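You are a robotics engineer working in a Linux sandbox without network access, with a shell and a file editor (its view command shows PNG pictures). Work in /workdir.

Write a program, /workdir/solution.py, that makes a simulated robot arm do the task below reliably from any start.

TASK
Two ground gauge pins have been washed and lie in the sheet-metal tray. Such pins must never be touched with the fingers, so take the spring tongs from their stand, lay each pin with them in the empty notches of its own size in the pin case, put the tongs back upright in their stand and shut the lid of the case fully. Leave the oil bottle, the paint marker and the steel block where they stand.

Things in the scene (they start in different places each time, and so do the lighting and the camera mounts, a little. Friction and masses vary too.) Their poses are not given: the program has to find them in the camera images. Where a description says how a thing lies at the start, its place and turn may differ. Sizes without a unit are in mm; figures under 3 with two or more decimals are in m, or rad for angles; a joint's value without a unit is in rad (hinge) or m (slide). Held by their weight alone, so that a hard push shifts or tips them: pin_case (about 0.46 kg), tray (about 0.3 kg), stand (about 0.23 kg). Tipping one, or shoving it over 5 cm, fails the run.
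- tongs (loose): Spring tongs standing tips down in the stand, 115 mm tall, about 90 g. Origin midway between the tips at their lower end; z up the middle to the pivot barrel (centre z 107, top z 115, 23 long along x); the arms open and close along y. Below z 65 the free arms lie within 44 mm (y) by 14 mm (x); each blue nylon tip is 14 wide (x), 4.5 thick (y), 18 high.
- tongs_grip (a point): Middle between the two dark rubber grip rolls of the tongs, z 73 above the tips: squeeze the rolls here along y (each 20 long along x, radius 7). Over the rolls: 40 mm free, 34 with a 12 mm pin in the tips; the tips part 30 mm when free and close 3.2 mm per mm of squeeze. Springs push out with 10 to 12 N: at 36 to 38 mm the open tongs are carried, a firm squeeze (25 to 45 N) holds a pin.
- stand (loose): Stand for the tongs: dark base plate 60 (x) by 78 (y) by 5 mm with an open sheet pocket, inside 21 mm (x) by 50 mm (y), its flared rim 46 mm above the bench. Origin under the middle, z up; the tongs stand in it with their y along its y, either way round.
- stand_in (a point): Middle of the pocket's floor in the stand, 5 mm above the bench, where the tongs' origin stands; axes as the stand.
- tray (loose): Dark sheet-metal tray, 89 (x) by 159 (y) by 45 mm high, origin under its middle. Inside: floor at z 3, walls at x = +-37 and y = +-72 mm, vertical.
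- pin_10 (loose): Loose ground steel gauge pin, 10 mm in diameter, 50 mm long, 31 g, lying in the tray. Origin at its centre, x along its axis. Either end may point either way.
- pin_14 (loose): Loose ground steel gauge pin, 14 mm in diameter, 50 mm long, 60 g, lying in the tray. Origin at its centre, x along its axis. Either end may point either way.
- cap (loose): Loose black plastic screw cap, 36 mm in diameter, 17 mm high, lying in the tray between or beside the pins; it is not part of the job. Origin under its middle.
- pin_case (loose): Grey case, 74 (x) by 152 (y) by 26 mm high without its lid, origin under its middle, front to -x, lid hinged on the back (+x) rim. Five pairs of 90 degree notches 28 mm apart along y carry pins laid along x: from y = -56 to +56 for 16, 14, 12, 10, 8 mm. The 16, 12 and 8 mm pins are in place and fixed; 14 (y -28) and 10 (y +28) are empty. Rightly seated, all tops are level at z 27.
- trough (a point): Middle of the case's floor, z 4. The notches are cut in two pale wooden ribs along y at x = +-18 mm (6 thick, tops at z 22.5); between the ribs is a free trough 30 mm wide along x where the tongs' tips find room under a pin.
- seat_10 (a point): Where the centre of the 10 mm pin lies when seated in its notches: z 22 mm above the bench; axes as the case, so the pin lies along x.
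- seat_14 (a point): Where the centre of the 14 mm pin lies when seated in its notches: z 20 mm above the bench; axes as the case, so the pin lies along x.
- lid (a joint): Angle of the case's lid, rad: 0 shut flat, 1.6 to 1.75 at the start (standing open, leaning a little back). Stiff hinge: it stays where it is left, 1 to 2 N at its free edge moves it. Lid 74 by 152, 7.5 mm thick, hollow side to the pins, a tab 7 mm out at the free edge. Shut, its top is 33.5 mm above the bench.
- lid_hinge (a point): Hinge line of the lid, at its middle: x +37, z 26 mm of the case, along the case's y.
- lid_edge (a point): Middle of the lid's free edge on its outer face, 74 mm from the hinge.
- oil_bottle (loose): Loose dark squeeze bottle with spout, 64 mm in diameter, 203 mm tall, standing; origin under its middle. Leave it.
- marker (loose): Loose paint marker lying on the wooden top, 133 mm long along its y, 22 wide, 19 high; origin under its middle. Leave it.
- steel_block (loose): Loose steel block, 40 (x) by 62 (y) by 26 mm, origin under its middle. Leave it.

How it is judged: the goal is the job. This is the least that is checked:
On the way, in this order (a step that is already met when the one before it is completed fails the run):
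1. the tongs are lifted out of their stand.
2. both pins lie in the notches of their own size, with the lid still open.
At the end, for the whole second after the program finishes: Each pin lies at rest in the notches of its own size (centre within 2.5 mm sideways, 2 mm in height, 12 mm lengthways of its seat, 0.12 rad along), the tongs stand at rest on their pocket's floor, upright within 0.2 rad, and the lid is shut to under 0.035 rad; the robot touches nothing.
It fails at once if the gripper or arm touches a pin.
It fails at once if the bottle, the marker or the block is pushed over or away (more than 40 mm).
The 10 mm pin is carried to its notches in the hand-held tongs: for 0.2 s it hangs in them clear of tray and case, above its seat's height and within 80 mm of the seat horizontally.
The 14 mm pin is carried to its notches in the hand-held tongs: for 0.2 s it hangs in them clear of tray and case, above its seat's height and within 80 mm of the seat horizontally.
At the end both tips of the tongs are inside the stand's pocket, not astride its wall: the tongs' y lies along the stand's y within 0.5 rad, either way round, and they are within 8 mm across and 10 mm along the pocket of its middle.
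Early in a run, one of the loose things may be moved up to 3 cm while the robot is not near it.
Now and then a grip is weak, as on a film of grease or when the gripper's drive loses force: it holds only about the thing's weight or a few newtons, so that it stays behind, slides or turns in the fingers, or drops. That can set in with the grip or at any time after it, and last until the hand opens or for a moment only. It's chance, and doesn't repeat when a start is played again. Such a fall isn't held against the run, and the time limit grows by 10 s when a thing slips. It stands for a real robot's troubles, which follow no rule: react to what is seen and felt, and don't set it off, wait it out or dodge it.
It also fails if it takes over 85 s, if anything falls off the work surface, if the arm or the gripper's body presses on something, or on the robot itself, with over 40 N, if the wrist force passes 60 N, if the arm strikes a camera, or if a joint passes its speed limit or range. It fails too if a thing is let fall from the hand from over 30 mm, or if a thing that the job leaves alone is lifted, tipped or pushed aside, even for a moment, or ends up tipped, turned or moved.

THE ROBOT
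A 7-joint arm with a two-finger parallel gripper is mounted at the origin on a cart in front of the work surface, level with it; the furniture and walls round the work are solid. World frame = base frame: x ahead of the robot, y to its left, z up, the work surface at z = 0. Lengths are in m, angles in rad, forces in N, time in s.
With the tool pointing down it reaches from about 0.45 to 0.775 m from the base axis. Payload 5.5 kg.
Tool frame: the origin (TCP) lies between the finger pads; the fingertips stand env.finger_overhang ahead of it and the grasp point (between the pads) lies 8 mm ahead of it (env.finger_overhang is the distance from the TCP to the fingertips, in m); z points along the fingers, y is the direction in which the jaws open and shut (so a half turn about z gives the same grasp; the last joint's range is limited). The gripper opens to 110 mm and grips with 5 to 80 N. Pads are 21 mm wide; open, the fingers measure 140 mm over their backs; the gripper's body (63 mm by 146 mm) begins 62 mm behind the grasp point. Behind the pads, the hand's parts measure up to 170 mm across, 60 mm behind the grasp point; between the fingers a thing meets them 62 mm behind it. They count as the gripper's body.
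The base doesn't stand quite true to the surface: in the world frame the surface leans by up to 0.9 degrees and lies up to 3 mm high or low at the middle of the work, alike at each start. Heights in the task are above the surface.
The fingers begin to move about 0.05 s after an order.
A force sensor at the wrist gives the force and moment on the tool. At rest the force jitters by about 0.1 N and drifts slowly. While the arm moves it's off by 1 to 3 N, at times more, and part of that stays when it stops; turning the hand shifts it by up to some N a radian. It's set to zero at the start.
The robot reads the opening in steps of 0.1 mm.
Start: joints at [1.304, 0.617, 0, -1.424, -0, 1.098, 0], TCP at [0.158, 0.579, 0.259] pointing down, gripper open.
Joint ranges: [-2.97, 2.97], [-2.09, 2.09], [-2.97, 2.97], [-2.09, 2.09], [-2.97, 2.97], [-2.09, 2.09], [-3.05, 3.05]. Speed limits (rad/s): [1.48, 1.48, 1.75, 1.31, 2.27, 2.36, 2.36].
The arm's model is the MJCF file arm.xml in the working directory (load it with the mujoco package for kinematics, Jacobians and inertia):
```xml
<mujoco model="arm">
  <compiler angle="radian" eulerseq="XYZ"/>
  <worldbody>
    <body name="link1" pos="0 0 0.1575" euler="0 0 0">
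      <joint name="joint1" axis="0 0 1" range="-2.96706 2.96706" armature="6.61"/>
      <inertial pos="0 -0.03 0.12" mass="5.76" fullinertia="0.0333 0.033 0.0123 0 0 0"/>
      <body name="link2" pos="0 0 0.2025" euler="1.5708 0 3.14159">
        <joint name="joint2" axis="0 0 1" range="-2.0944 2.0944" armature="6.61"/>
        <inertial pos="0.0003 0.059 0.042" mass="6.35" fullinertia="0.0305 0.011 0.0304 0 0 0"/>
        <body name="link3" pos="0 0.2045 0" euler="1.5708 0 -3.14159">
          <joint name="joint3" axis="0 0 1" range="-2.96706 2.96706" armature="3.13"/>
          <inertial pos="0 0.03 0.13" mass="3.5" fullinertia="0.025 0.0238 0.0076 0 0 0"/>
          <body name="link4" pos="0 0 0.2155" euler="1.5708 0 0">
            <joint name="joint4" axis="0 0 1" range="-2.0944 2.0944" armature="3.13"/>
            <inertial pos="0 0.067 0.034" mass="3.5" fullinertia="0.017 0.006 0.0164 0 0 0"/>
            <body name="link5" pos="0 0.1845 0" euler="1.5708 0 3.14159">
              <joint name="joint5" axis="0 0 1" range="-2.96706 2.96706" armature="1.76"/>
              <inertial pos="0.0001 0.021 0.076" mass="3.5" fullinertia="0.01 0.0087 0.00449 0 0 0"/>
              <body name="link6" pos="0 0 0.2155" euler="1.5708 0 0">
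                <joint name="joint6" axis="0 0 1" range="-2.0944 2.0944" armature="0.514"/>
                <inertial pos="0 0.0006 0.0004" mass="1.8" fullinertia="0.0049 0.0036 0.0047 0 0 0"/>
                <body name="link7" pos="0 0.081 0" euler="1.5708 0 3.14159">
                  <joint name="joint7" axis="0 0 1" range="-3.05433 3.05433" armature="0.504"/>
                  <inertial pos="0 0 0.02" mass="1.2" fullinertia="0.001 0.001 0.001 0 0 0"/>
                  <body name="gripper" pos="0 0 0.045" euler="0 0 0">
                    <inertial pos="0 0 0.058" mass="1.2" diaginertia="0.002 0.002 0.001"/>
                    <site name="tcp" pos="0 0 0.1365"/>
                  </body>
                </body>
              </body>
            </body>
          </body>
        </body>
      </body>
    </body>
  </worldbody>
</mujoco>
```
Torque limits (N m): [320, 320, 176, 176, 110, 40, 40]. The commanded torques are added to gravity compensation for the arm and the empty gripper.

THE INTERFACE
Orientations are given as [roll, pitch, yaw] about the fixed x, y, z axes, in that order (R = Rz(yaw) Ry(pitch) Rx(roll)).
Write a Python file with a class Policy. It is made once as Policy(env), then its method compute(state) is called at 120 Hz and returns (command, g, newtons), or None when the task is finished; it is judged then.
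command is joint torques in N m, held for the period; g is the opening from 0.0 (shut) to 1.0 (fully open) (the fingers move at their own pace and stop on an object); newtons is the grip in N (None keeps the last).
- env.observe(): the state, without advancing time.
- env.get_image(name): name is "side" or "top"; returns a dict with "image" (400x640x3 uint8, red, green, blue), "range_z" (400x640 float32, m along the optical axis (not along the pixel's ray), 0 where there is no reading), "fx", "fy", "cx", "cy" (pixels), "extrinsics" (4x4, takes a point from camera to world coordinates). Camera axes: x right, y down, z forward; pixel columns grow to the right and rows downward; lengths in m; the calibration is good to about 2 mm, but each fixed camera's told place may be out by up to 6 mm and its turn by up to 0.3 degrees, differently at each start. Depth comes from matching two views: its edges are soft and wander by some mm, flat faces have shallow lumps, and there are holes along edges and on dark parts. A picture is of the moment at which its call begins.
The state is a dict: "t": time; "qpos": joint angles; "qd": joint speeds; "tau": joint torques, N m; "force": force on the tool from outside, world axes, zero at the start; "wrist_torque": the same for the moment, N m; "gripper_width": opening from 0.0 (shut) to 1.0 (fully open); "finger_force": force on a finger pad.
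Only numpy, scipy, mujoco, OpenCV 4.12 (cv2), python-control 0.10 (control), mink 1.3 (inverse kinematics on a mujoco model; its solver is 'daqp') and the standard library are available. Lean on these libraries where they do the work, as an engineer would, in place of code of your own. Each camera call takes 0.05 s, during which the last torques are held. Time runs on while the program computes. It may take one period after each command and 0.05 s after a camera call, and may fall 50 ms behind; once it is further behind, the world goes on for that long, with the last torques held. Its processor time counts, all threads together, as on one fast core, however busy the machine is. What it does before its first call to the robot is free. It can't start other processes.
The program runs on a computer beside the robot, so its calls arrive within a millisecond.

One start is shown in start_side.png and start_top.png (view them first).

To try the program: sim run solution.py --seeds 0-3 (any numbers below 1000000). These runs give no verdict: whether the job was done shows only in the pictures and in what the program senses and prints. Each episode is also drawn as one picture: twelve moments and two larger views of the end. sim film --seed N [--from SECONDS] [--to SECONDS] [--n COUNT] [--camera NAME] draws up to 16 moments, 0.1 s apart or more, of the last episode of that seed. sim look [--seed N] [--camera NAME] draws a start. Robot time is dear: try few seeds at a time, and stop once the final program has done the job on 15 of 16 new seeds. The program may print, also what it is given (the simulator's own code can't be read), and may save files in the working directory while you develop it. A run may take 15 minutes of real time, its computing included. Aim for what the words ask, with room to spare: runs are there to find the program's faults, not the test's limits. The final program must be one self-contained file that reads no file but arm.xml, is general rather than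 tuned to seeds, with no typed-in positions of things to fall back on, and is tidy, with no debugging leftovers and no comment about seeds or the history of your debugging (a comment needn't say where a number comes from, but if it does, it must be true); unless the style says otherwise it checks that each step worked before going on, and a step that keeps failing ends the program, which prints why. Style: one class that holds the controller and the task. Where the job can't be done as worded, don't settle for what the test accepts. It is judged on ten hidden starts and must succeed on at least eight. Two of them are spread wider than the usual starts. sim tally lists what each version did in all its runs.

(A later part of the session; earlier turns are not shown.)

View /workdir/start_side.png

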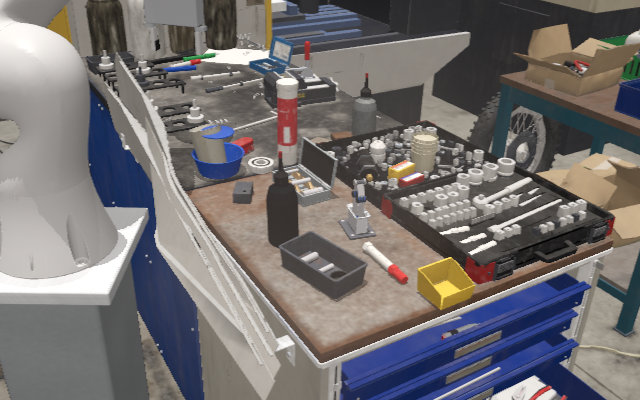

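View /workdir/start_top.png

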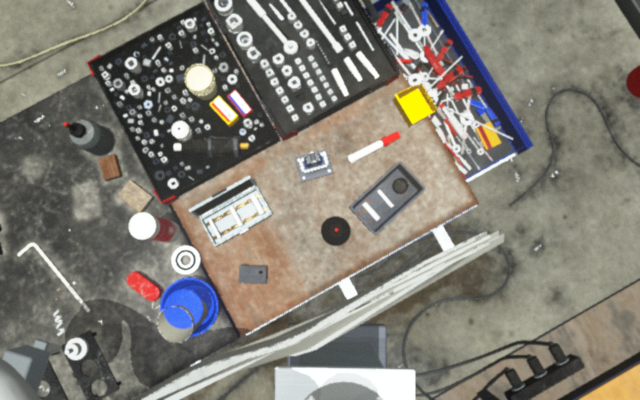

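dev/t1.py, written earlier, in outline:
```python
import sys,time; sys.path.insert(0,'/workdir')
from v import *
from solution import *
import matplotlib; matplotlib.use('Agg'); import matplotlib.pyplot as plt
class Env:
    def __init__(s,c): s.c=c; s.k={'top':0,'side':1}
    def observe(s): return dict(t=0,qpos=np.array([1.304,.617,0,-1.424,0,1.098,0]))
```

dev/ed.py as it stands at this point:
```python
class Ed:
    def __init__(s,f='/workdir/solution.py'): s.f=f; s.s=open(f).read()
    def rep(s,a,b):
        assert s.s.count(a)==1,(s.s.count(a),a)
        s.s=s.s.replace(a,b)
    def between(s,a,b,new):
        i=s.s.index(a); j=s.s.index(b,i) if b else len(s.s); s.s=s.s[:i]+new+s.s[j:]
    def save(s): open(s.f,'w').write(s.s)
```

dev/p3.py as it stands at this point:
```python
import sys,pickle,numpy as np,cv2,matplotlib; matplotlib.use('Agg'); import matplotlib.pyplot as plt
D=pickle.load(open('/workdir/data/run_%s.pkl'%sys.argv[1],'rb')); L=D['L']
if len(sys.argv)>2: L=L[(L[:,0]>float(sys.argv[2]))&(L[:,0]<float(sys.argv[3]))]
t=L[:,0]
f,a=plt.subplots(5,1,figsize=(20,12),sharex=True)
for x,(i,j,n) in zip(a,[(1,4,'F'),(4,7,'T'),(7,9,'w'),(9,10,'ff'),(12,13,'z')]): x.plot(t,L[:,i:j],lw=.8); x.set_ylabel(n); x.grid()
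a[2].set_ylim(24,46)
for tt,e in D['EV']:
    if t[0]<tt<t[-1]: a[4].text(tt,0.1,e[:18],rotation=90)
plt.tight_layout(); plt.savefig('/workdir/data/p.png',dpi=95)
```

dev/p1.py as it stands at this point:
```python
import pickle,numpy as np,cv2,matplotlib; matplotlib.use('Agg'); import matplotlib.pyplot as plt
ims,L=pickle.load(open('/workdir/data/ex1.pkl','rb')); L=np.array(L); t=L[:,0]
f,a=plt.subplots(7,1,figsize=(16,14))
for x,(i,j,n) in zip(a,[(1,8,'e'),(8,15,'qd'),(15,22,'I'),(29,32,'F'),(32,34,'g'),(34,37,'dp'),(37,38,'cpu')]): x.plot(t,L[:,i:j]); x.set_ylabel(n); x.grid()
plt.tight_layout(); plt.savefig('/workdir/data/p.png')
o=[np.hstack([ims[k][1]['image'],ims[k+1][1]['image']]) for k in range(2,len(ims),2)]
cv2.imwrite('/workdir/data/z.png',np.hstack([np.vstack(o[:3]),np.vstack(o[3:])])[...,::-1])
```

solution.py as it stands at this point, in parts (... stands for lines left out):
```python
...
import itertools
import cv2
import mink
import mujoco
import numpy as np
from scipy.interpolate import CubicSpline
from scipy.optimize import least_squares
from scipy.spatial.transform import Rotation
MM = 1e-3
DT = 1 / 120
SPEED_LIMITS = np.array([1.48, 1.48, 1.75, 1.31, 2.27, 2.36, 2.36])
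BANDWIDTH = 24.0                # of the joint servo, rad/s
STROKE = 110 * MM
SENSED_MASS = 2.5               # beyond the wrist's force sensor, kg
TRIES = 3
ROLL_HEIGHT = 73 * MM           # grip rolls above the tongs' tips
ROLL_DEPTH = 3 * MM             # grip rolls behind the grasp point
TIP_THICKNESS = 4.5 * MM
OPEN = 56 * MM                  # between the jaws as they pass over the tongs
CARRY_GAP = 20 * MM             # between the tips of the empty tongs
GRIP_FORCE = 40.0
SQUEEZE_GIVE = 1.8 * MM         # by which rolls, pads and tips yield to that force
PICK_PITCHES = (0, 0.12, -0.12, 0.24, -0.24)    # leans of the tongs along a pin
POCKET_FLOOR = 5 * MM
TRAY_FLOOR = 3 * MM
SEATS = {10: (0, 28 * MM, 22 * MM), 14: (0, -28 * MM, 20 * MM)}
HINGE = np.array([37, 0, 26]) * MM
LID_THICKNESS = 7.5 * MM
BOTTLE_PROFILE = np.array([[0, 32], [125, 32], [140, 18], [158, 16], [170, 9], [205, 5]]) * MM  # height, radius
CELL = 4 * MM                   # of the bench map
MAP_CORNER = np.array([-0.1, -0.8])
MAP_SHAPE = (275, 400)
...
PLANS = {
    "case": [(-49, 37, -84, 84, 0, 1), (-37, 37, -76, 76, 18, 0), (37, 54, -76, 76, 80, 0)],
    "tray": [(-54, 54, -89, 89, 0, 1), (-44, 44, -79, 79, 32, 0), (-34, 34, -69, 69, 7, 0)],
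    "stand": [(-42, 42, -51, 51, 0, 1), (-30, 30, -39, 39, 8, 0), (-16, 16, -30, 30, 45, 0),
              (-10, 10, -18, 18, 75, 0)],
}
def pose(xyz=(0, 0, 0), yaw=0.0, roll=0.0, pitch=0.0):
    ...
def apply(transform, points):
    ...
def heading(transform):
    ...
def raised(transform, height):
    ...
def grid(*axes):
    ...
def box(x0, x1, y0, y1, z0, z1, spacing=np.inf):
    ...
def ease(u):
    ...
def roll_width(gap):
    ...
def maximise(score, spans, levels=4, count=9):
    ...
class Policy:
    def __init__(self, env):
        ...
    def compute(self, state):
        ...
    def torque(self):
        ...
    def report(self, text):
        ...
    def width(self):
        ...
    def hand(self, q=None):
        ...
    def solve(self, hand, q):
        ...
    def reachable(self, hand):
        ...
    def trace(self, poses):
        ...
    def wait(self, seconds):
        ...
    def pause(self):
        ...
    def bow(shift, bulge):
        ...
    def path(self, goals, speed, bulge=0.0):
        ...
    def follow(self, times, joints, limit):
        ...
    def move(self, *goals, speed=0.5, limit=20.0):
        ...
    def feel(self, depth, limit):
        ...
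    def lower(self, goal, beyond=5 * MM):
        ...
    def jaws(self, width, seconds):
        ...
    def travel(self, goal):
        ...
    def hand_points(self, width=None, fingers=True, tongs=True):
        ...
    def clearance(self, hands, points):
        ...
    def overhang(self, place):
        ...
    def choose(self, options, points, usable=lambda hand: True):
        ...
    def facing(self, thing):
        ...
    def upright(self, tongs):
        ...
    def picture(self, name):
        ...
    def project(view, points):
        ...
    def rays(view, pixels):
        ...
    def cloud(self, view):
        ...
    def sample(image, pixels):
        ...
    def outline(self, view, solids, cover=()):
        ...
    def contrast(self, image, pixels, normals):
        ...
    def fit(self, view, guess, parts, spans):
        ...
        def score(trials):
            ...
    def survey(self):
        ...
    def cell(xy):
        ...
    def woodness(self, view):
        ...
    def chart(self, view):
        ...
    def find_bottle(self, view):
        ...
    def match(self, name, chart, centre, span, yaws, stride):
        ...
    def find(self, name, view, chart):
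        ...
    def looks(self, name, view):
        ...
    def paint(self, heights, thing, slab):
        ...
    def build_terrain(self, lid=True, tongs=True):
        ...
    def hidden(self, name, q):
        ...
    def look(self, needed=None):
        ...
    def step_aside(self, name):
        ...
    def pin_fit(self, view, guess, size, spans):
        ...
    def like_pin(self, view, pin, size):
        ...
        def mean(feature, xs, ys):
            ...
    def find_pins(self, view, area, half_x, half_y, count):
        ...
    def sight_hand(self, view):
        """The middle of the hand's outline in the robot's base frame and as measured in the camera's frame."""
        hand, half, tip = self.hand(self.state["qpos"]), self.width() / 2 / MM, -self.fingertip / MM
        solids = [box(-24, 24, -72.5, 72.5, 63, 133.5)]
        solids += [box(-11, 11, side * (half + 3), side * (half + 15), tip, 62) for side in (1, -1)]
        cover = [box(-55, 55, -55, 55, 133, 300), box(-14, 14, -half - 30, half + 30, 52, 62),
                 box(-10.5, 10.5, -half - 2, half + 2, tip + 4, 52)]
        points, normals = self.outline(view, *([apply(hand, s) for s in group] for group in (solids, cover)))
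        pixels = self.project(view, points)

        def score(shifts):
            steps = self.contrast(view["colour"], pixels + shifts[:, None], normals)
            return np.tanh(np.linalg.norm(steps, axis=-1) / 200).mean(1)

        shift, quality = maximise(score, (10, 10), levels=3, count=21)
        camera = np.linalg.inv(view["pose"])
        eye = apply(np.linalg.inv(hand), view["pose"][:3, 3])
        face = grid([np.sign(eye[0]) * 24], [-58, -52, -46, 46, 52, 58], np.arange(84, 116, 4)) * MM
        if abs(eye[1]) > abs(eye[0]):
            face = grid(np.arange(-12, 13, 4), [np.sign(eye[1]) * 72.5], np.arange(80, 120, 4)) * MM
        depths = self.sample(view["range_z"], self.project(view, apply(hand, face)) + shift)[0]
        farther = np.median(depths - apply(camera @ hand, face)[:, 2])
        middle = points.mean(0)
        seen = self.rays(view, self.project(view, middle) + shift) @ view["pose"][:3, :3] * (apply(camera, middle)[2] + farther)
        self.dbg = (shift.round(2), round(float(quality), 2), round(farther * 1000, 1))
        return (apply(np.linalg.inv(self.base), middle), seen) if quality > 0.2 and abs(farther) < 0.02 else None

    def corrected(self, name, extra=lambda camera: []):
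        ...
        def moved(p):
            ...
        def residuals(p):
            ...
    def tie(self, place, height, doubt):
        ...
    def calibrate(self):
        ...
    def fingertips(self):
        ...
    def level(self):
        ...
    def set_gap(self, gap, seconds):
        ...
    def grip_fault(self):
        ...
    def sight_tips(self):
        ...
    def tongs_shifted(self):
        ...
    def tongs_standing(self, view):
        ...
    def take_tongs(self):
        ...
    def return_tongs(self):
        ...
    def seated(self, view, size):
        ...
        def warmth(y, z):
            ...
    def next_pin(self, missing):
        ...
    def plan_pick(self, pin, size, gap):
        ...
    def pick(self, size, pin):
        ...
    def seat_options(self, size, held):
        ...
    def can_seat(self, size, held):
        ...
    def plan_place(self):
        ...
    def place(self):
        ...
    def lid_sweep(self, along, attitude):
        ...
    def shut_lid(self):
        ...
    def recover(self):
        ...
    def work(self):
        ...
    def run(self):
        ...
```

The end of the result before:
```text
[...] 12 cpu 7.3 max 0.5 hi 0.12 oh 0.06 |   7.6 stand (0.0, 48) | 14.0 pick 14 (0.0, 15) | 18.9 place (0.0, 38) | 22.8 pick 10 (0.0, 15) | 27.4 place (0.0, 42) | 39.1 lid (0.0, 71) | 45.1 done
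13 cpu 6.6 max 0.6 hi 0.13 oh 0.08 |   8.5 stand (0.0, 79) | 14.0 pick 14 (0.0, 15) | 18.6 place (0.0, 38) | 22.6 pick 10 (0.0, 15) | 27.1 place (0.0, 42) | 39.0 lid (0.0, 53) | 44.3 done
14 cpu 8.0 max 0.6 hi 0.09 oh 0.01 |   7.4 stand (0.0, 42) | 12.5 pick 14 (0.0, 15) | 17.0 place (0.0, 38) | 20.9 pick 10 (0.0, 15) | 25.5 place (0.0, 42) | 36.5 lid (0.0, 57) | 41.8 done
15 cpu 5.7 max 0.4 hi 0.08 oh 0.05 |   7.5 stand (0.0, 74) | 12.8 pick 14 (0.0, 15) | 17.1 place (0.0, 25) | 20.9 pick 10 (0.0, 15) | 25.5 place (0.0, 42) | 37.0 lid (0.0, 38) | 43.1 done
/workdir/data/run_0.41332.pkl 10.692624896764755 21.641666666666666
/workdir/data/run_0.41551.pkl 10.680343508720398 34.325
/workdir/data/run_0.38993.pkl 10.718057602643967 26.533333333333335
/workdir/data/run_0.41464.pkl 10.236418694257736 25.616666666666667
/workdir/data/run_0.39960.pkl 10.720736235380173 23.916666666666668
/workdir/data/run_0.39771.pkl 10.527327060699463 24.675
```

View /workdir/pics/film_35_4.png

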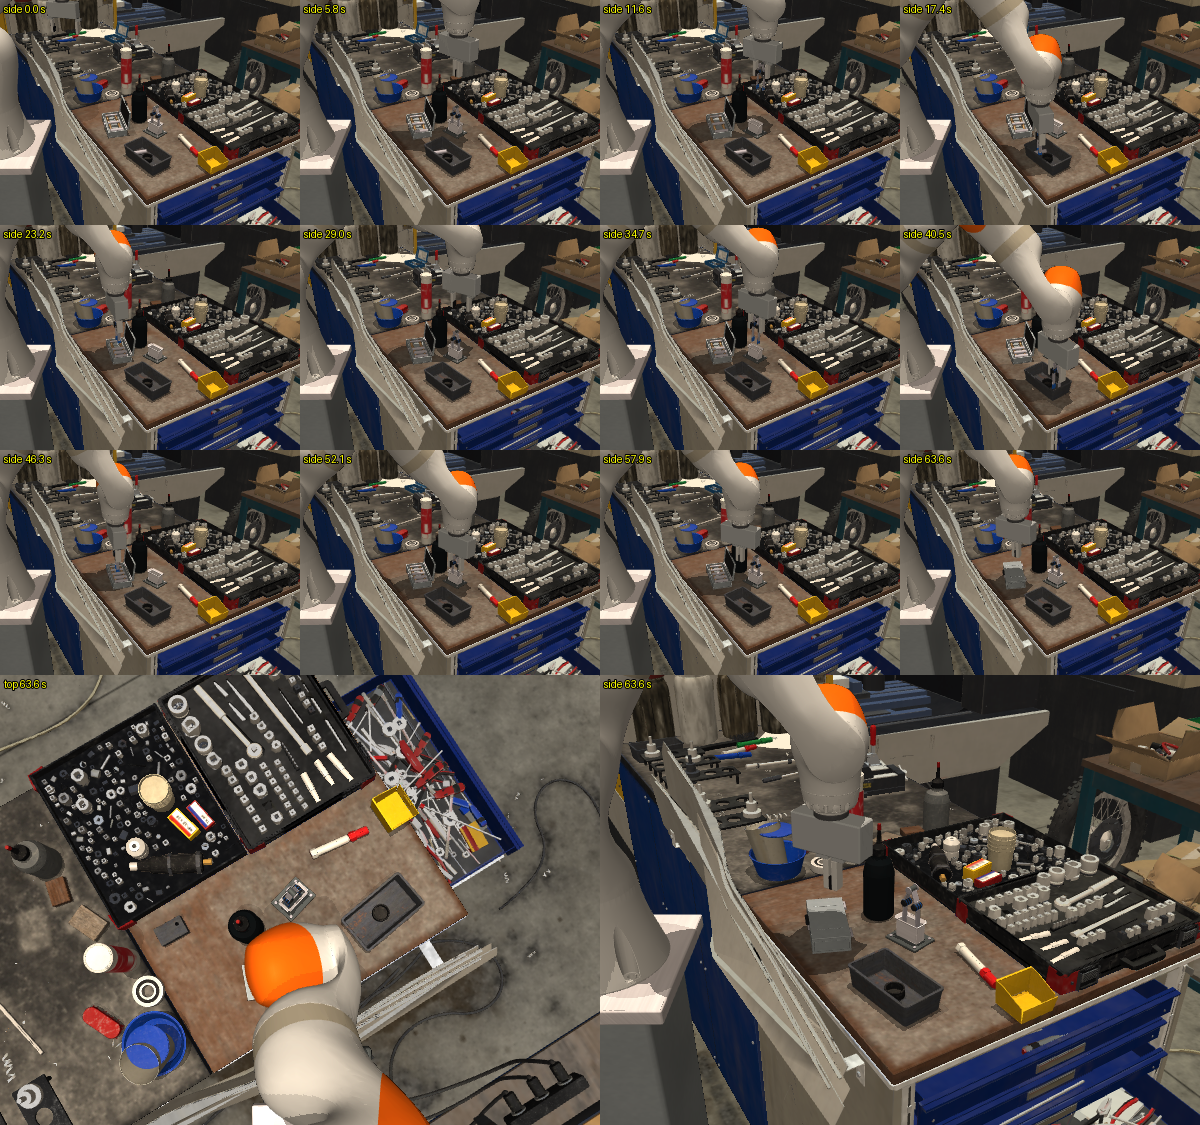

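```bash
cd /workdir; sed -i 's/| *$//' dev/run.sh; cat > dev/run.sh <<'E'
cd /workdir; cat solution.py dev/tail.py > dev/logged.py; sim run dev/logged.py --seeds $1 2>&1 | sed 's/np.float64//g; s/array//; s/(forces smoothed.*limit)//' | tee -a dev/all.log | awk '/^seed|peaks/{printf "\n%s\n",$0;next}{gsub(/ +/," ");printf "%s |",$0}'
E
sh dev/run.sh 8-15
```

```text

seed 8: ran (48.61 s, 4.17 s of it while the program computed)

  peaks : {'wrist_N': 5.79, 'joint_speed': 0.75}
 printed: | 3.5 s top (([ 0.78, -0.33]), 0.52, (1.5)) | 3.6 s side (([1.11, 1.67]), 0.22, (-5.7)) | 5.2 s top (([4., 1.]), 0.36, (-4.1)) | 5.3 s side (([1.56, 2.22]), 0.43, (-5.4)) | 5.3 s base [-0.0017 -0.0046 0.0033] [0.0025 0.0068] | 8.5 s base [-0.0012 -0.0048 -0.0011] [0.0017 0.0065] | 10.2 s stand (0.0, 57) | 15.0 s tips [-0.2 0.3] 0.58 | 16.2 s pick 14 (0.0, 15) | 17.4 s tips [-0.7 0.4] 0.56 | 19.1 s floor touch -0.0 | 20.1 s held 14.1 F 40.0 | 20.8 s place (0.0, 38) | 24.6 s seat touch 0.0003 | 26.2 s pick 10 (0.0, 15) | 28.3 s tips [-0.9 0.6] 0.36 | 30.0 s floor touch -0.0002 | 31.0 s held 9.9 F 40.0 | 31.7 s place (0.0, 42) | 34.1 s tips [-0.1 -0.1] 0.53 | 35.3 s seat touch 0.0001 | 37.8 s seat 10 [0.03 0.03] [0.17 0.19 0.19 0.19] | 37.8 s seat 14 [0.01 0.01] [0.16 0.16 0.18 0.17] | 38.4 s no pin is to be seen; trying again | 38.9 s w 36.5 F 11.2 None | 39.4 s no pin is to be seen; trying again | 39.9 s w 37.2 F 11.0 None | 41.0 s pick 10 (0.0, 15) | 43.9 s tips [-0.4 0. ] 0.41 | 44.5 s the grip has gone weak; trying again | 44.7 s w 36.5 F 11.4 None | 46.9 s giving up: no pin is to be seen | tag 0.38881 |
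seed 9: ran (52.76 s, 2.13 s of it while the program computed)

  peaks : {'wrist_N': 8.78, 'joint_speed': 0.75}
 printed: | 2.5 s top (([-1.44, -3.67]), 0.54, (-1.8)) | 2.6 s side (([-3.33, -1.56]), 0.2, (3.3)) | 3.9 s top (([-1.11, -3.78]), 0.43, (-6.1)) | 3.9 s side (([-2.67, -0.33]), 0.4, (-0.0)) | 3.9 s base [ 0.0073 0.0025 -0.0001] [-0.0008 0.0076] | 8.0 s base [ 0.0075 0.0027 -0.0009] [-0.0006 0.0079] | 9.2 s stand (0.0, 77) | 13.8 s tips [ 0.1 -0.7] 0.64 | 15.3 s pick 14 (0.0, 15) | 16.9 s tips [ 0. -0.3] 0.66 | 18.7 s floor touch -0.0002 | 19.6 s held 14.1 F 40.0 | 20.3 s place (0.0, 38) | 22.7 s tips [ 0. -1.1] 0.67 | 23.9 s seat touch 0.0004 | 25.5 s pick 10 (0.0, 15) | 27.5 s tips [ 0.1 -0.7] 0.67 | 29.2 s floor touch -0.0003 | 30.2 s held 9.9 F 40.0 | 30.9 s place (0.0, 42) | 33.2 s tips [-0.2 -1. ] 0.67 | 34.4 s seat touch 0.0002 | 36.8 s seat 10 [0.01 0.01] [0.14 0.16 0.16 0.17] | 36.8 s seat 14 [0.01 0.01] [0.17 0.17 0.18 0.18] | 39.6 s tips [ 0.1 -0.6] 0.62 | 41.2 s stand touch -0.0002 | 44.3 s lid (0.0, 28) | 50.9 s lid touch True 33.5 | 51.5 s done | tag 0.38754 |
seed 10: ran (49.93 s, 3.03 s of it while the program computed)

  peaks : {'wrist_N': 10.69, 'joint_speed': 0.75}
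 printed: | 2.9 s top (([-0.44, -0.33]), 0.48, (0.5)) | 2.9 s side (([-1.33, -3. ]), 0.24, (-4.1)) | 4.4 s top (([1.78, 0.89]), 0.28, (3.0)) | 4.5 s side (([-1. , -3.56]), 0.37, (-1.8)) | 4.5 s base [-0.0008 -0.0012 0.0031] [-0.0059 0.0014] | 7.2 s base [-0.0002 -0.0015 -0.0005] [-0.0058 0.0011] | 8.5 s stand (0.0, 79) | 13.1 s tips [-0.6 0.2] 0.66 | 14.2 s pick 14 (0.0, 15) | 15.7 s tips [-0.7 0.3] 0.52 | 17.1 s floor touch 0.0022 | 18.1 s held 14.1 F 40.0 | 18.8 s place (0.12, 14) | 22.1 s seat touch 0.0029 | 23.8 s pick 10 (0.0, 15) | 25.6 s tips [-0.8 0. ] 0.55 | 27.1 s floor touch 0.0019 | 28.1 s held 9.9 F 40.0 | 28.7 s place (0.0, 42) | 32.1 s seat touch 0.0024 | 34.4 s seat 10 [0.01 0.01] [0.15 0.15 0.14 0.15] | 34.4 s seat 14 [0.01 0.01] [0.15 0.16 0.16 0.16] | 37.2 s tips [-0.6 0.1] 0.67 | 38.9 s stand touch -0.0002 | 41.9 s lid (0.08, 34) | 47.7 s lid touch True 33.7 | 48.3 s done | tag 0.40255 |
seed 11: ran (52.83 s, 3.65 s of it while the program computed)

  peaks : {'wrist_N': 6.13, 'joint_speed': 0.74}
 printed: | 3.8 s top (([0.22, 3.89]), 0.57, (-2.8)) | 3.9 s side (([ 0.22, -1.44]), 0.22, (-3.5)) | 5.4 s top (([0. , 3.78]), 0.39, (-0.8)) | 5.5 s side (([ 0.11, -2.56]), 0.41, (-6.6)) | 5.5 s base [-0.008 -0.0003 -0.0018] [-0.001 0.0087] | 8.6 s base [-0.0081 -0.0003 -0.0012] [-0.001 0.0089] | 10.1 s stand (0.0, 53) | 14.7 s tips [-0.2 -0.6] 0.78 | 16.3 s pick 14 (0.21, 12) | 17.8 s tips [-0.1 -0.4] 0.70 | 19.5 s floor touch -0.0004 | 20.5 s held 14.1 F 40.0 | 21.2 s place (0.02, 39) | 24.6 s seat touch 0.0006 | 26.2 s pick 10 (0.0, 15) | 28.1 s tips [0.1 0.1] 0.75 | 29.9 s floor touch -0.0005 | 30.9 s held 9.9 F 40.0 | 31.6 s place (0.0, 42) | 35.0 s seat touch 0.0007 | 38.3 s seat 10 [0.01 0.01] [0.15 0.17 0.15 0.17] | 38.3 s seat 14 [0.01 0.01] [0.19 0.17 0.17 0.17] | 40.8 s tips [-0.3 -0.6] 0.77 | 42.4 s stand touch -0.0002 | 45.5 s lid (0.0, 61) | 51.0 s lid touch True 33.6 | 51.5 s done | tag 0.39085 |
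seed 12: ran (52.73 s, 3.04 s of it while the program computed)

  peaks : {'wrist_N': 7.27, 'joint_speed': 0.75}
 printed: | 3.3 s top (([-2. , -0.11]), 0.51, (2.0)) | 3.3 s side (([-3.11, 0.11]), 0.27, (1.9)) | 5.0 s top (([0.56, 1.56]), 0.33, (-0.8)) | 5.1 s side (([-3.44, -0.44]), 0.48, (2.5)) | 5.1 s base [-0.0022 0.0017 0.0022] [-0.0066 0.0078] | 7.7 s base [-0.0014 0.0019 -0.0011] [-0.0059 0.0085] | 9.1 s stand (0.0, 48) | 14.0 s tips [-0.9 0.6] 0.66 | 16.0 s pick 14 (0.0, 15) | 17.8 s tips [-1.7 0.4] 0.62 | 19.5 s floor touch -0.0002 | 20.5 s held 14.1 F 40.0 | 21.2 s place (0.0, 38) | 23.2 s tips [-1.4 -0.1] 0.67 | 24.2 s seat touch 0.0021 | 25.8 s pick 10 (0.0, 15) | 27.4 s tips [-1.2 0.3] 0.38 | 29.1 s floor touch -0.0002 | 30.1 s held 9.9 F 40.0 | 30.8 s place (0.0, 42) | 33.4 s tips [-1.1 -0.1] 0.68 | 34.4 s seat touch 0.002 | 36.8 s seat 10 [0. 0.] [0.07 0.11 0.08 0.12] | 36.8 s seat 14 [0.01 0.01] [0.11 0.13 0.11 0.12] | 40.2 s tips [-0.9 0.4] 0.66 | 41.8 s stand touch -0.0002 | 44.7 s lid (0.0, 76) | 50.7 s lid touch True 34.2 | 51.3 s done | tag 0.39452 |
seed 13: ran (51.08 s, 2.55 s of it while the program computed)

  peaks : {'wrist_N': 7.41, 'joint_speed': 0.75}
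 printed: | 2.9 s top (([-1.44, -2.11]), 0.44, (-7.5)) | 3.0 s side (([ 0.22, -1.11]), 0.19, (-2.5)) | 4.4 s top (([-1., -2.]), 0.46, (-3.3)) | 4.4 s side (([-0.78, -1.78]), 0.4, (-4.7)) | 4.4 s base [ 0.0035 0.0022 -0.0016] [-0.0033 0.0091] | 8.3 s base [ 0.0034 0.0021 -0.0012] [-0.0035 0.009 ] | 10.1 s stand (0.0, 79) | 14.8 s tips [-0.2 -0.2] 0.74 | 16.2 s pick 14 (0.0, 15) | 17.6 s tips [-0.7 0.3] 0.65 | 19.4 s floor touch -0.0008 | 20.4 s held 14.6 F 40.0 | 21.1 s place (0.0, 38) | 22.7 s tips [-0.3 -0.1] 0.76 | 23.8 s seat touch 0.0006 | 25.4 s pick 10 (0.0, 15) | 26.8 s tips [-0.9 0.2] 0.68 | 28.6 s floor touch -0.001 | 29.6 s held 9.9 F 40.0 | 30.3 s place (0.12, 32) | 32.0 s tips [-0.3 -0.3] 0.49 | 33.1 s seat touch 0.0007 | 36.0 s seat 10 [0. 0.01] [0.13 0.15 0.14 0.15] | 36.0 s seat 14 [0.01 0.01] [0.14 0.15 0.14 0.14] | 39.3 s tips [-0.3 -0.1] 0.73 | 40.9 s stand touch -0.0002 | 43.8 s lid (0.1, 58) | 49.1 s lid touch True 33.9 | 49.7 s done | tag 0.41369 |
seed 14: ran (49.28 s, 2.99 s of it while the program computed)

  peaks : {'wrist_N': 5.67, 'joint_speed': 0.75}
 printed: | 3.4 s top (([-3.78, 1.56]), 0.48, (-3.6)) | 3.5 s side (([-1. , 2.56]), 0.21, (2.8)) | 5.1 s top (([-3.22, 0.67]), 0.31, (-4.2)) | 5.1 s side (([-1.44, 2.11]), 0.47, (-0.3)) | 5.1 s base [-0.0025 0.0068 -0.0013] [-0.0013 0.0122] | 8.3 s base [-0.0025 0.0068 -0.0013] [-0.0013 0.0122] | 9.6 s stand (0.0, 42) | 14.2 s tips [-0.6 -0.4] 0.72 | 15.4 s pick 14 (0.0, 15) | 16.6 s tips [-0.1 0. ] 0.65 | 18.4 s floor touch -0.0012 | 19.4 s held 14.1 F 40.0 | 20.1 s place (0.0, 38) | 21.8 s tips [-0.8 -0.6] 0.74 | 22.9 s seat touch 0.0012 | 24.4 s pick 10 (0.0, 15) | 25.8 s tips [-0.3 0.1] 0.71 | 27.7 s floor touch -0.0012 | 28.7 s held 9.9 F 40.0 | 29.4 s place (0.0, 42) | 31.1 s tips [-0.8 -0.7] 0.73 | 32.2 s seat touch 0.001 | 34.6 s seat 10 [0.01 0.01] [0.17 0.17 0.17 0.15] | 34.6 s seat 14 [0.01 0.01] [0.18 0.16 0.17 0.16] | 37.6 s tips [-0.4 -0.4] 0.73 | 39.2 s stand touch -0.0002 |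 42.1 s lid (0.0, 48) | 47.4 s lid touch True 34.1 | 48.0 s done | tag 0.38968 |
seed 15: ran (49.09 s, 3.12 s of it while the program computed)

  peaks : {'wrist_N': 7.19, 'joint_speed': 0.75}
 printed: | 3.6 s top (([-1.56, -0.11]), 0.49, (-1.4)) | 3.7 s side (([-0.11, 0.67]), 0.34, (1.4)) | 5.0 s top (([0.33, 0.11]), 0.36, (-3.8)) | 5.1 s side (([-0.44, 0.56]), 0.45, (2.6)) | 5.1 s base [-0.0005 0.0012 0.0017] [0.0007 0.0056] | 8.6 s base [ 0.0002 0.001 -0.0004] [0.0015 0.0052] | 9.6 s stand (0.0, 74) | 14.2 s tips [ 0.1 -0.3] 0.74 | 15.7 s pick 14 (0.0, 15) | 16.8 s tips [-0.3 0. ] 0.68 | 18.5 s floor touch 0.0004 | 19.5 s held 14.1 F 40.0 | 20.2 s place (0.0, 16) | 21.7 s tips [ 0.1 -0.2] 0.78 | 22.8 s seat touch 0.0009 | 24.4 s pick 10 (0.0, 15) | 25.8 s tips [-0.6 0. ] 0.65 | 27.4 s floor touch 0.0005 | 28.4 s held 9.9 F 40.0 | 29.1 s place (0.0, 42) | 30.9 s tips [ 0. -0.4] 0.77 | 32.0 s seat touch 0.0007 | 34.2 s seat 10 [0.01 0.01] [0.1 0.15 0.11 0.14] | 34.2 s seat 14 [0.01 0.01] [0.13 0.14 0.13 0.14] | 36.4 s tips [ 0. -0.2] 0.74 | 38.0 s stand touch -0.0002 | 41.1 s lid (0.0, 27) | 47.2 s lid touch True 33.4 | 47.8 s done | tag 0.39344 |
seed 8 drawn, picture: /workdir/pics/film_43_8.png

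seed 9 drawn, picture: /workdir/pics/film_43_9.png

seed 10 drawn, picture: /workdir/pics/film_43_10.png

seed 11 drawn, picture: /workdir/pics/film_43_11.png

seed 12 drawn, picture: /workdir/pics/film_43_12.png

seed 13 drawn, picture: /workdir/pics/film_43_13.png

seed 14 drawn, picture: /workdir/pics/film_43_14.png

seed 15 drawn, picture: /workdir/pics/film_43_15.png
8 run |
```

```bash
cd /workdir; cat > dev/t5.py <<'E'
from t1 import *
class Rep(Policy):
    def outline(s,*a,**k):
        r=super().outline(*a,**k); s.last=r; return r
def restore(p,m):
    p.env.get_image=lambda n:m['raw']; p.cameras[m['name']]=m['pose']; p.base=m['base']; p.state=m['st']; p.things=dict(m['things']); p.bottle=m['bottle']; p.tongs=m['tongs']; p.pin=m.get('pin'); p.q_ref=m['st']['qpos']
    return p.picture(m['name'])
def start(tag):
    D=pickle.load(open('/workdir/data/run_%s.pkl'%tag,'rb')); p=Rep(Env(None)); it=iter(D['IM']); p.env.get_image=lambda n:next(it)['raw']; p.survey(); return p,D
if __name__=='__main__':
  f,A=plt.subplots(4,4,figsize=(20,20)); A=A.ravel(); k=0
  for tag in ('0.38881','0.39452','0.40255'):
    p,D=start(tag)
    for m in D['IM'][3:7]:
        v=restore(p,m); p.sight_hand(v); P=p.project(v,p.last[0])+p.dbg[0]; a=A[k]; k+=1
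        a.imshow(v['image'],interpolation='bicubic'); a.plot(*P.T,'r.',ms=3); u=P.mean(0); a.set_xlim(u[0]-55,u[0]+55); a.set_ylim(u[1]+55,u[1]-55); a.set_title(str(p.dbg))
  p,D=start('0.38881')
  for m in D['IM']:
    if m['name']=='top' and 37<m['st']['t']<41.5:
        print(m['st']['t']); v=restore(p,m); a=A[k]; n='case' if k==12 else 'tray'; k+=1; u=p.project(v,p.things[n][:3,3]); a.imshow(v['image'],interpolation='bicubic'); a.set_xlim(u[0]-45,u[0]+45); a.set_ylim(u[1]+45,u[1]-45)
        for ft in p.find_pins(v,raised(p.things['tray'],.003),.032,.068,1): a.plot(*p.project(v,apply(ft[10][0],box(-25,25,-5,5,0,0))).T,'r+'); print(ft[10][1],ft[14][1])
        if k==16: break
  plt.tight_layout(pad=.2); plt.savefig('/workdir/data/p.png',dpi=90)
E
python dev/t5.py
```

View /workdir/data/p.png

```text
37.8417
0.15978996 0.22343595
38.375
39.4417
40.4417
```

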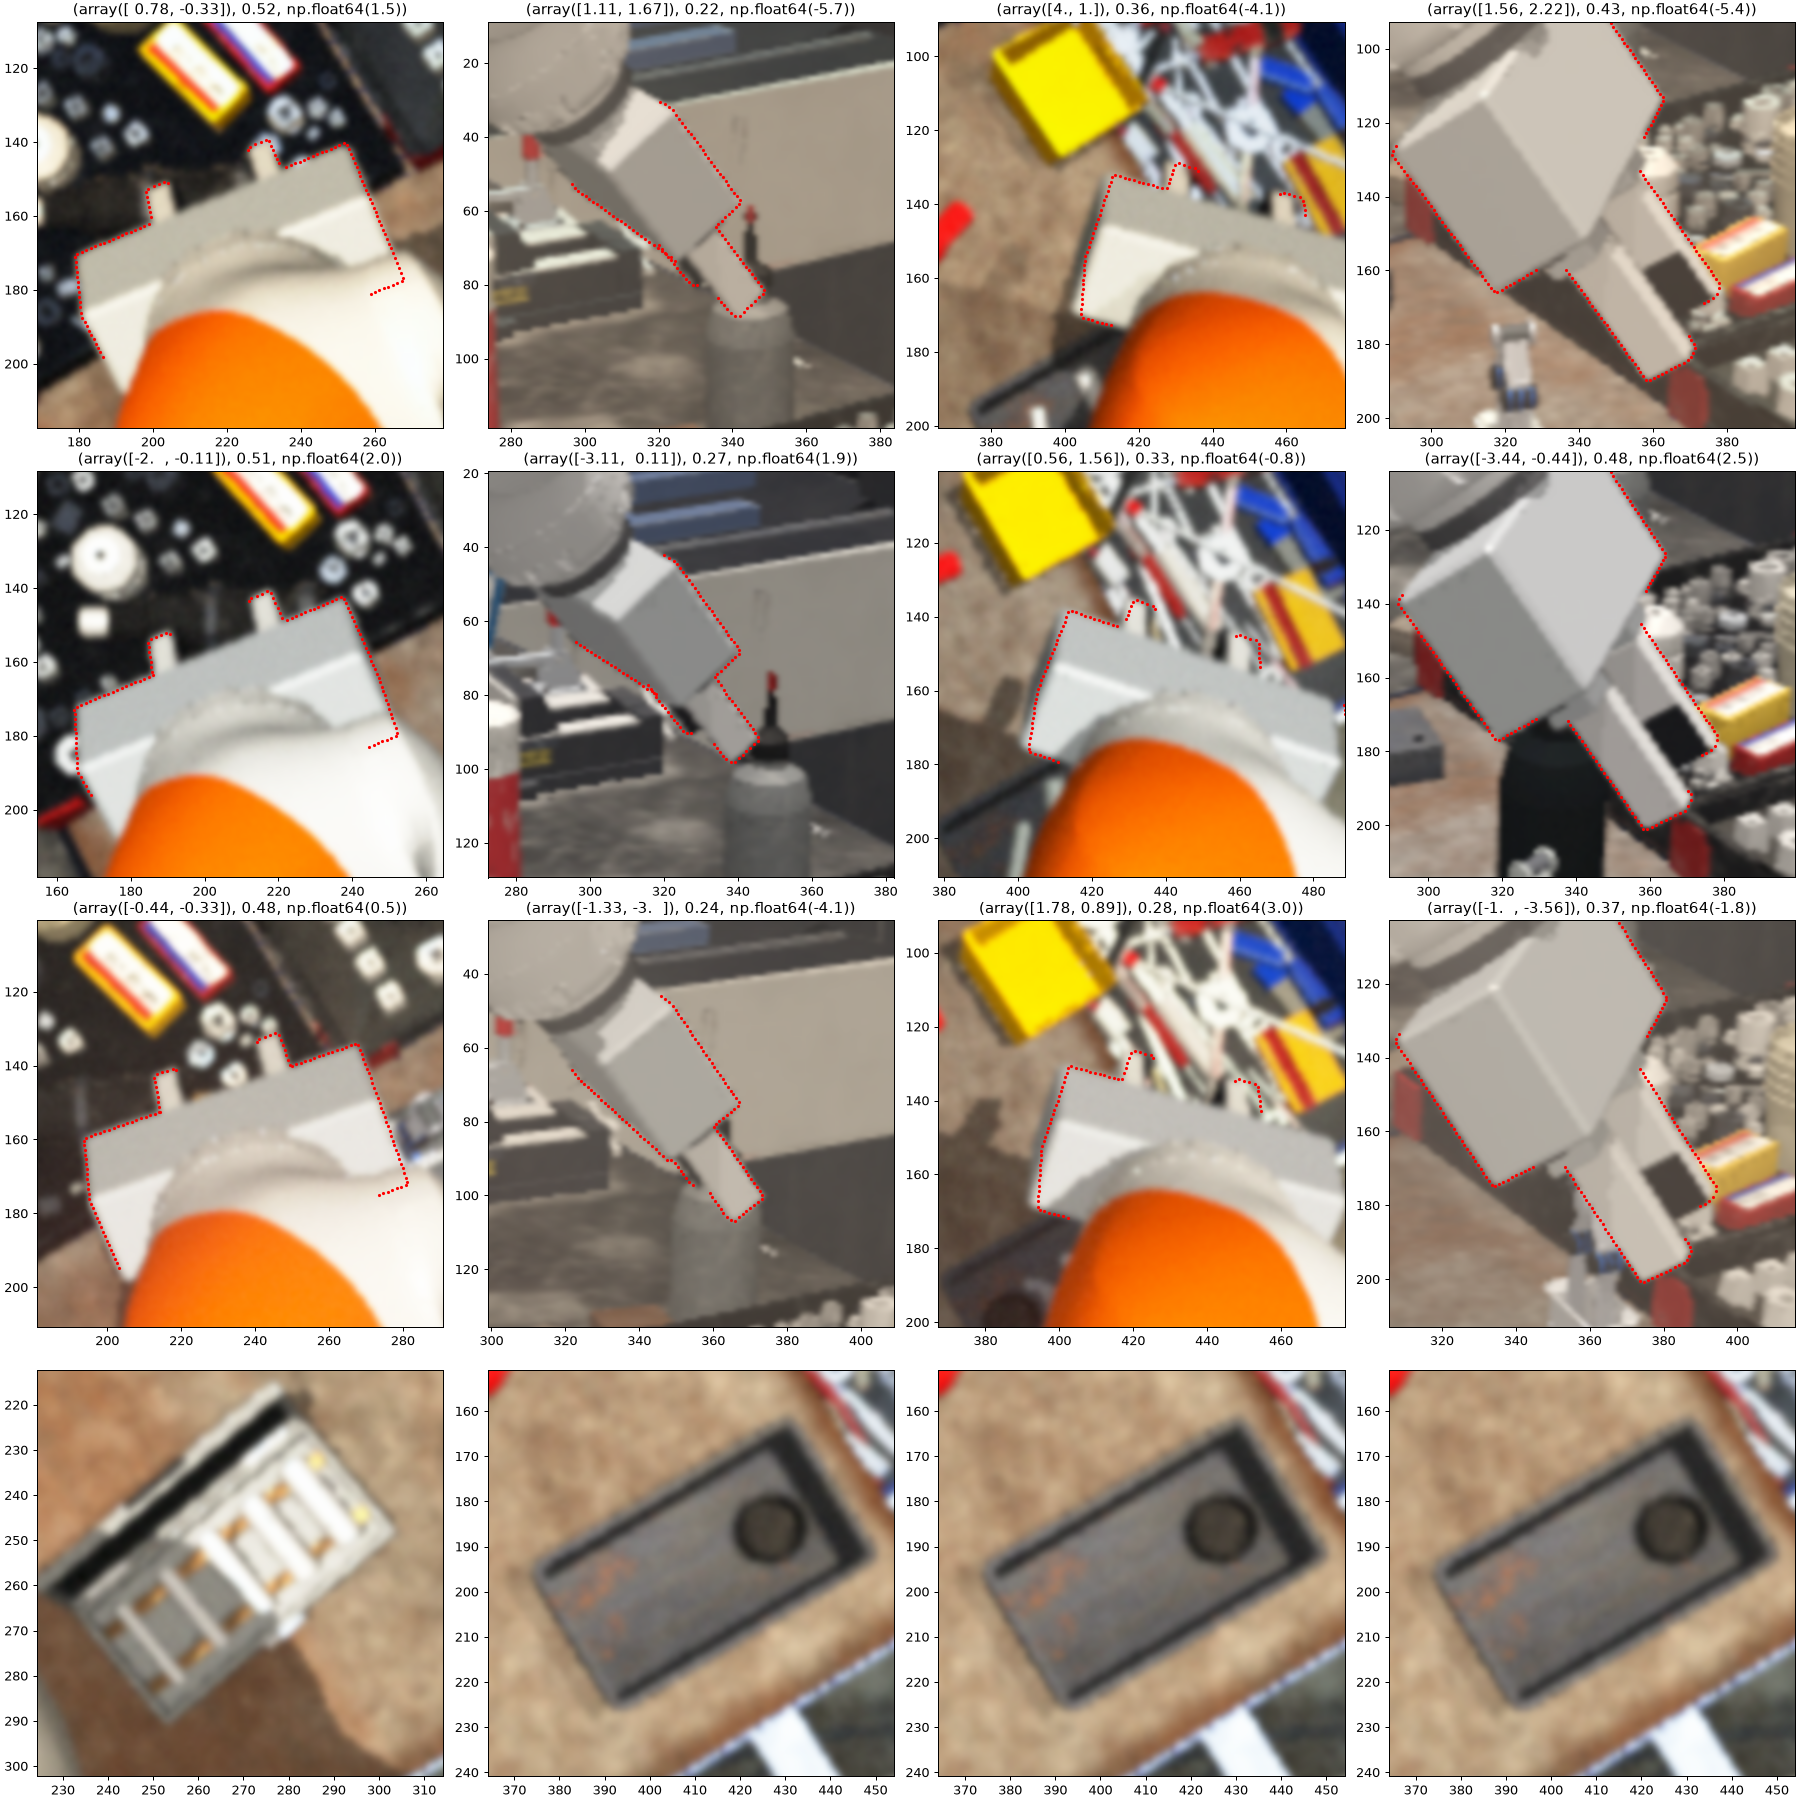

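```bash
cd /workdir/dev; cat > t6.py <<'E'
from t5 import *
from multiprocessing import Pool
def one(f):
    tag=f[-11:-4]; p,D=start(tag); p.report=lambda t:None; s=tag; b0=p.base
    for m in D['IM'][3:7]:
        v=restore(p,m); r=p.sight_hand(v); p.told[m['name']]=v['extrinsics']; s+=f" {m['name'][0]}{p.dbg[0].round(1)}{p.dbg[1]}"
        if r: p.sightings[m['name']].append(r)
    p.tie(p.middle,0.001,.0003); cam=np.linalg.inv(p.base)@p.cameras['top']
    P,S=map(np.array,zip(*p.sightings['top'])); e=apply(np.linalg.inv(cam),P)-S; ac=(e[:,:2]-S[:,:2]/S[:,2:]*e[:,2:])*1000
    return s+f' res {(ac[0]-ac[1]).round(1)} dz {(e[:,2]*1000).round(1)} base {((apply(p.base,[.55,0,0])-[.55,0,0])*1000).round(1)}'
for r in Pool(4).map(one,sorted(glob.glob('/workdir/data/run_*'))): print(r)
E
export OMP_NUM_THREADS=1; python t6.py; cat > e7.py <<'E'
from ed import *
e=Ed()
e.between('        cover = [box(-55, 55','        shift, quality = maximise(score, (10','''        wrist = [(48 * np.cos(a), 48 * np.sin(a), z) for a in np.arange(0, 2 * np.pi, 0.4) for z in (138, 260)]
        cover = [np.array(wrist) * MM, box(-14, 14, -half - 30, half + 30, 52, 62),
                 box(-10.5, 10.5, -half - 2, half + 2, tip + 4, 52)]
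        points, normals = self.outline(view, *([apply(hand, s) for s in group] for group in (solids, cover)))
        eye = apply(np.linalg.inv(hand), view["pose"][:3, 3])
        if abs(eye[1]) > 0.1:       # an end face shows, and with it creases inside the outline
            end = box(-24, 24, *[np.sign(eye[1]) * 72.5] * 2, 63, 133.5)
            points, normals = map(np.vstack, zip((points, normals), self.outline(view, [apply(hand, end)])))
        pixels, features = self.project(view, points), np.dstack([view["colour"], 1000 * view["warm"]])

        def score(shifts):
            steps = self.contrast(features, pixels + shifts[:, None], normals)
            return np.tanh(np.linalg.norm(steps, axis=-1) / 150).mean(1)

''')
e.rep('''        eye = apply(np.linalg.inv(hand), view["pose"][:3, 3])
        face =''','''        face =''')
e.save()
E
python e7.py; echo; python t6.py
```

```text
multiprocessing.pool.RemoteTraceback: 
"""
Traceback (most recent call last):
  File "/workdir/dev/t6.py", line 4, in one
    tag=f[-11:-4]; p,D=start(tag); p.report=lambda t:None; s=tag; b0=p.base
                       ~~~~~^^^^^
  File "/workdir/dev/t5.py", line 9, in start
    D=pickle.load(open('/workdir/data/run_%s.pkl'%tag,'rb')); p=Rep(Env(None)); it=iter(D['IM']); p.env.get_image=lambda n:next(it)['raw']; p.survey(); return p,D
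                                                                ~~~^^^^^^^^^^^
  File "/workdir/solution.py", line 106, in __init__
    self.model = mujoco.MjModel.from_xml_path("arm.xml")
                 ~~~~~~~~~~~~~~~~~~~~~~~~~~~~^^^^^^^^^^^
ValueError: ParseXML: Error opening file 'arm.xml'
"""

The above exception was the direct cause of the following exception:

Traceback (most recent call last):
  File "/workdir/dev/t6.py", line 11, in <module>
    for r in Pool(4).map(one,sorted(glob.glob('/workdir/data/run_*'))): print(r)
             ~~~~~~~~~~~^^^^^^^^^^^^^^^^^^^^^^^^^^^^^^^^^^^^^^^^^^^^^^
ValueError: ParseXML: Error opening file 'arm.xml'
multiprocessing.pool.RemoteTraceback: 
"""
Traceback (most recent call last):
  File "/workdir/dev/t6.py", line 4, in one
    tag=f[-11:-4]; p,D=start(tag); p.report=lambda t:None; s=tag; b0=p.base
                       ~~~~~^^^^^
  File "/workdir/dev/t5.py", line 9, in start
    D=pickle.load(open('/workdir/data/run_%s.pkl'%tag,'rb')); p=Rep(Env(None)); it=iter(D['IM']); p.env.get_image=lambda n:next(it)['raw']; p.survey(); return p,D
                                                                ~~~^^^^^^^^^^^
  File "/workdir/solution.py", line 106, in __init__
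    self.model = mujoco.MjModel.from_xml_path("arm.xml")
                 ~~~~~~~~~~~~~~~~~~~~~~~~~~~~^^^^^^^^^^^
ValueError: ParseXML: Error opening file 'arm.xml'
"""

The above exception was the direct cause of the following exception:

Traceback (most recent call last):
  File "/workdir/dev/t6.py", line 11, in <module>
    for r in Pool(4).map(one,sorted(glob.glob('/workdir/data/run_*'))): print(r)
             ~~~~~~~~~~~^^^^^^^^^^^^^^^^^^^^^^^^^^^^^^^^^^^^^^^^^^^^^^
ValueError: ParseXML: Error opening file 'arm.xml'
```

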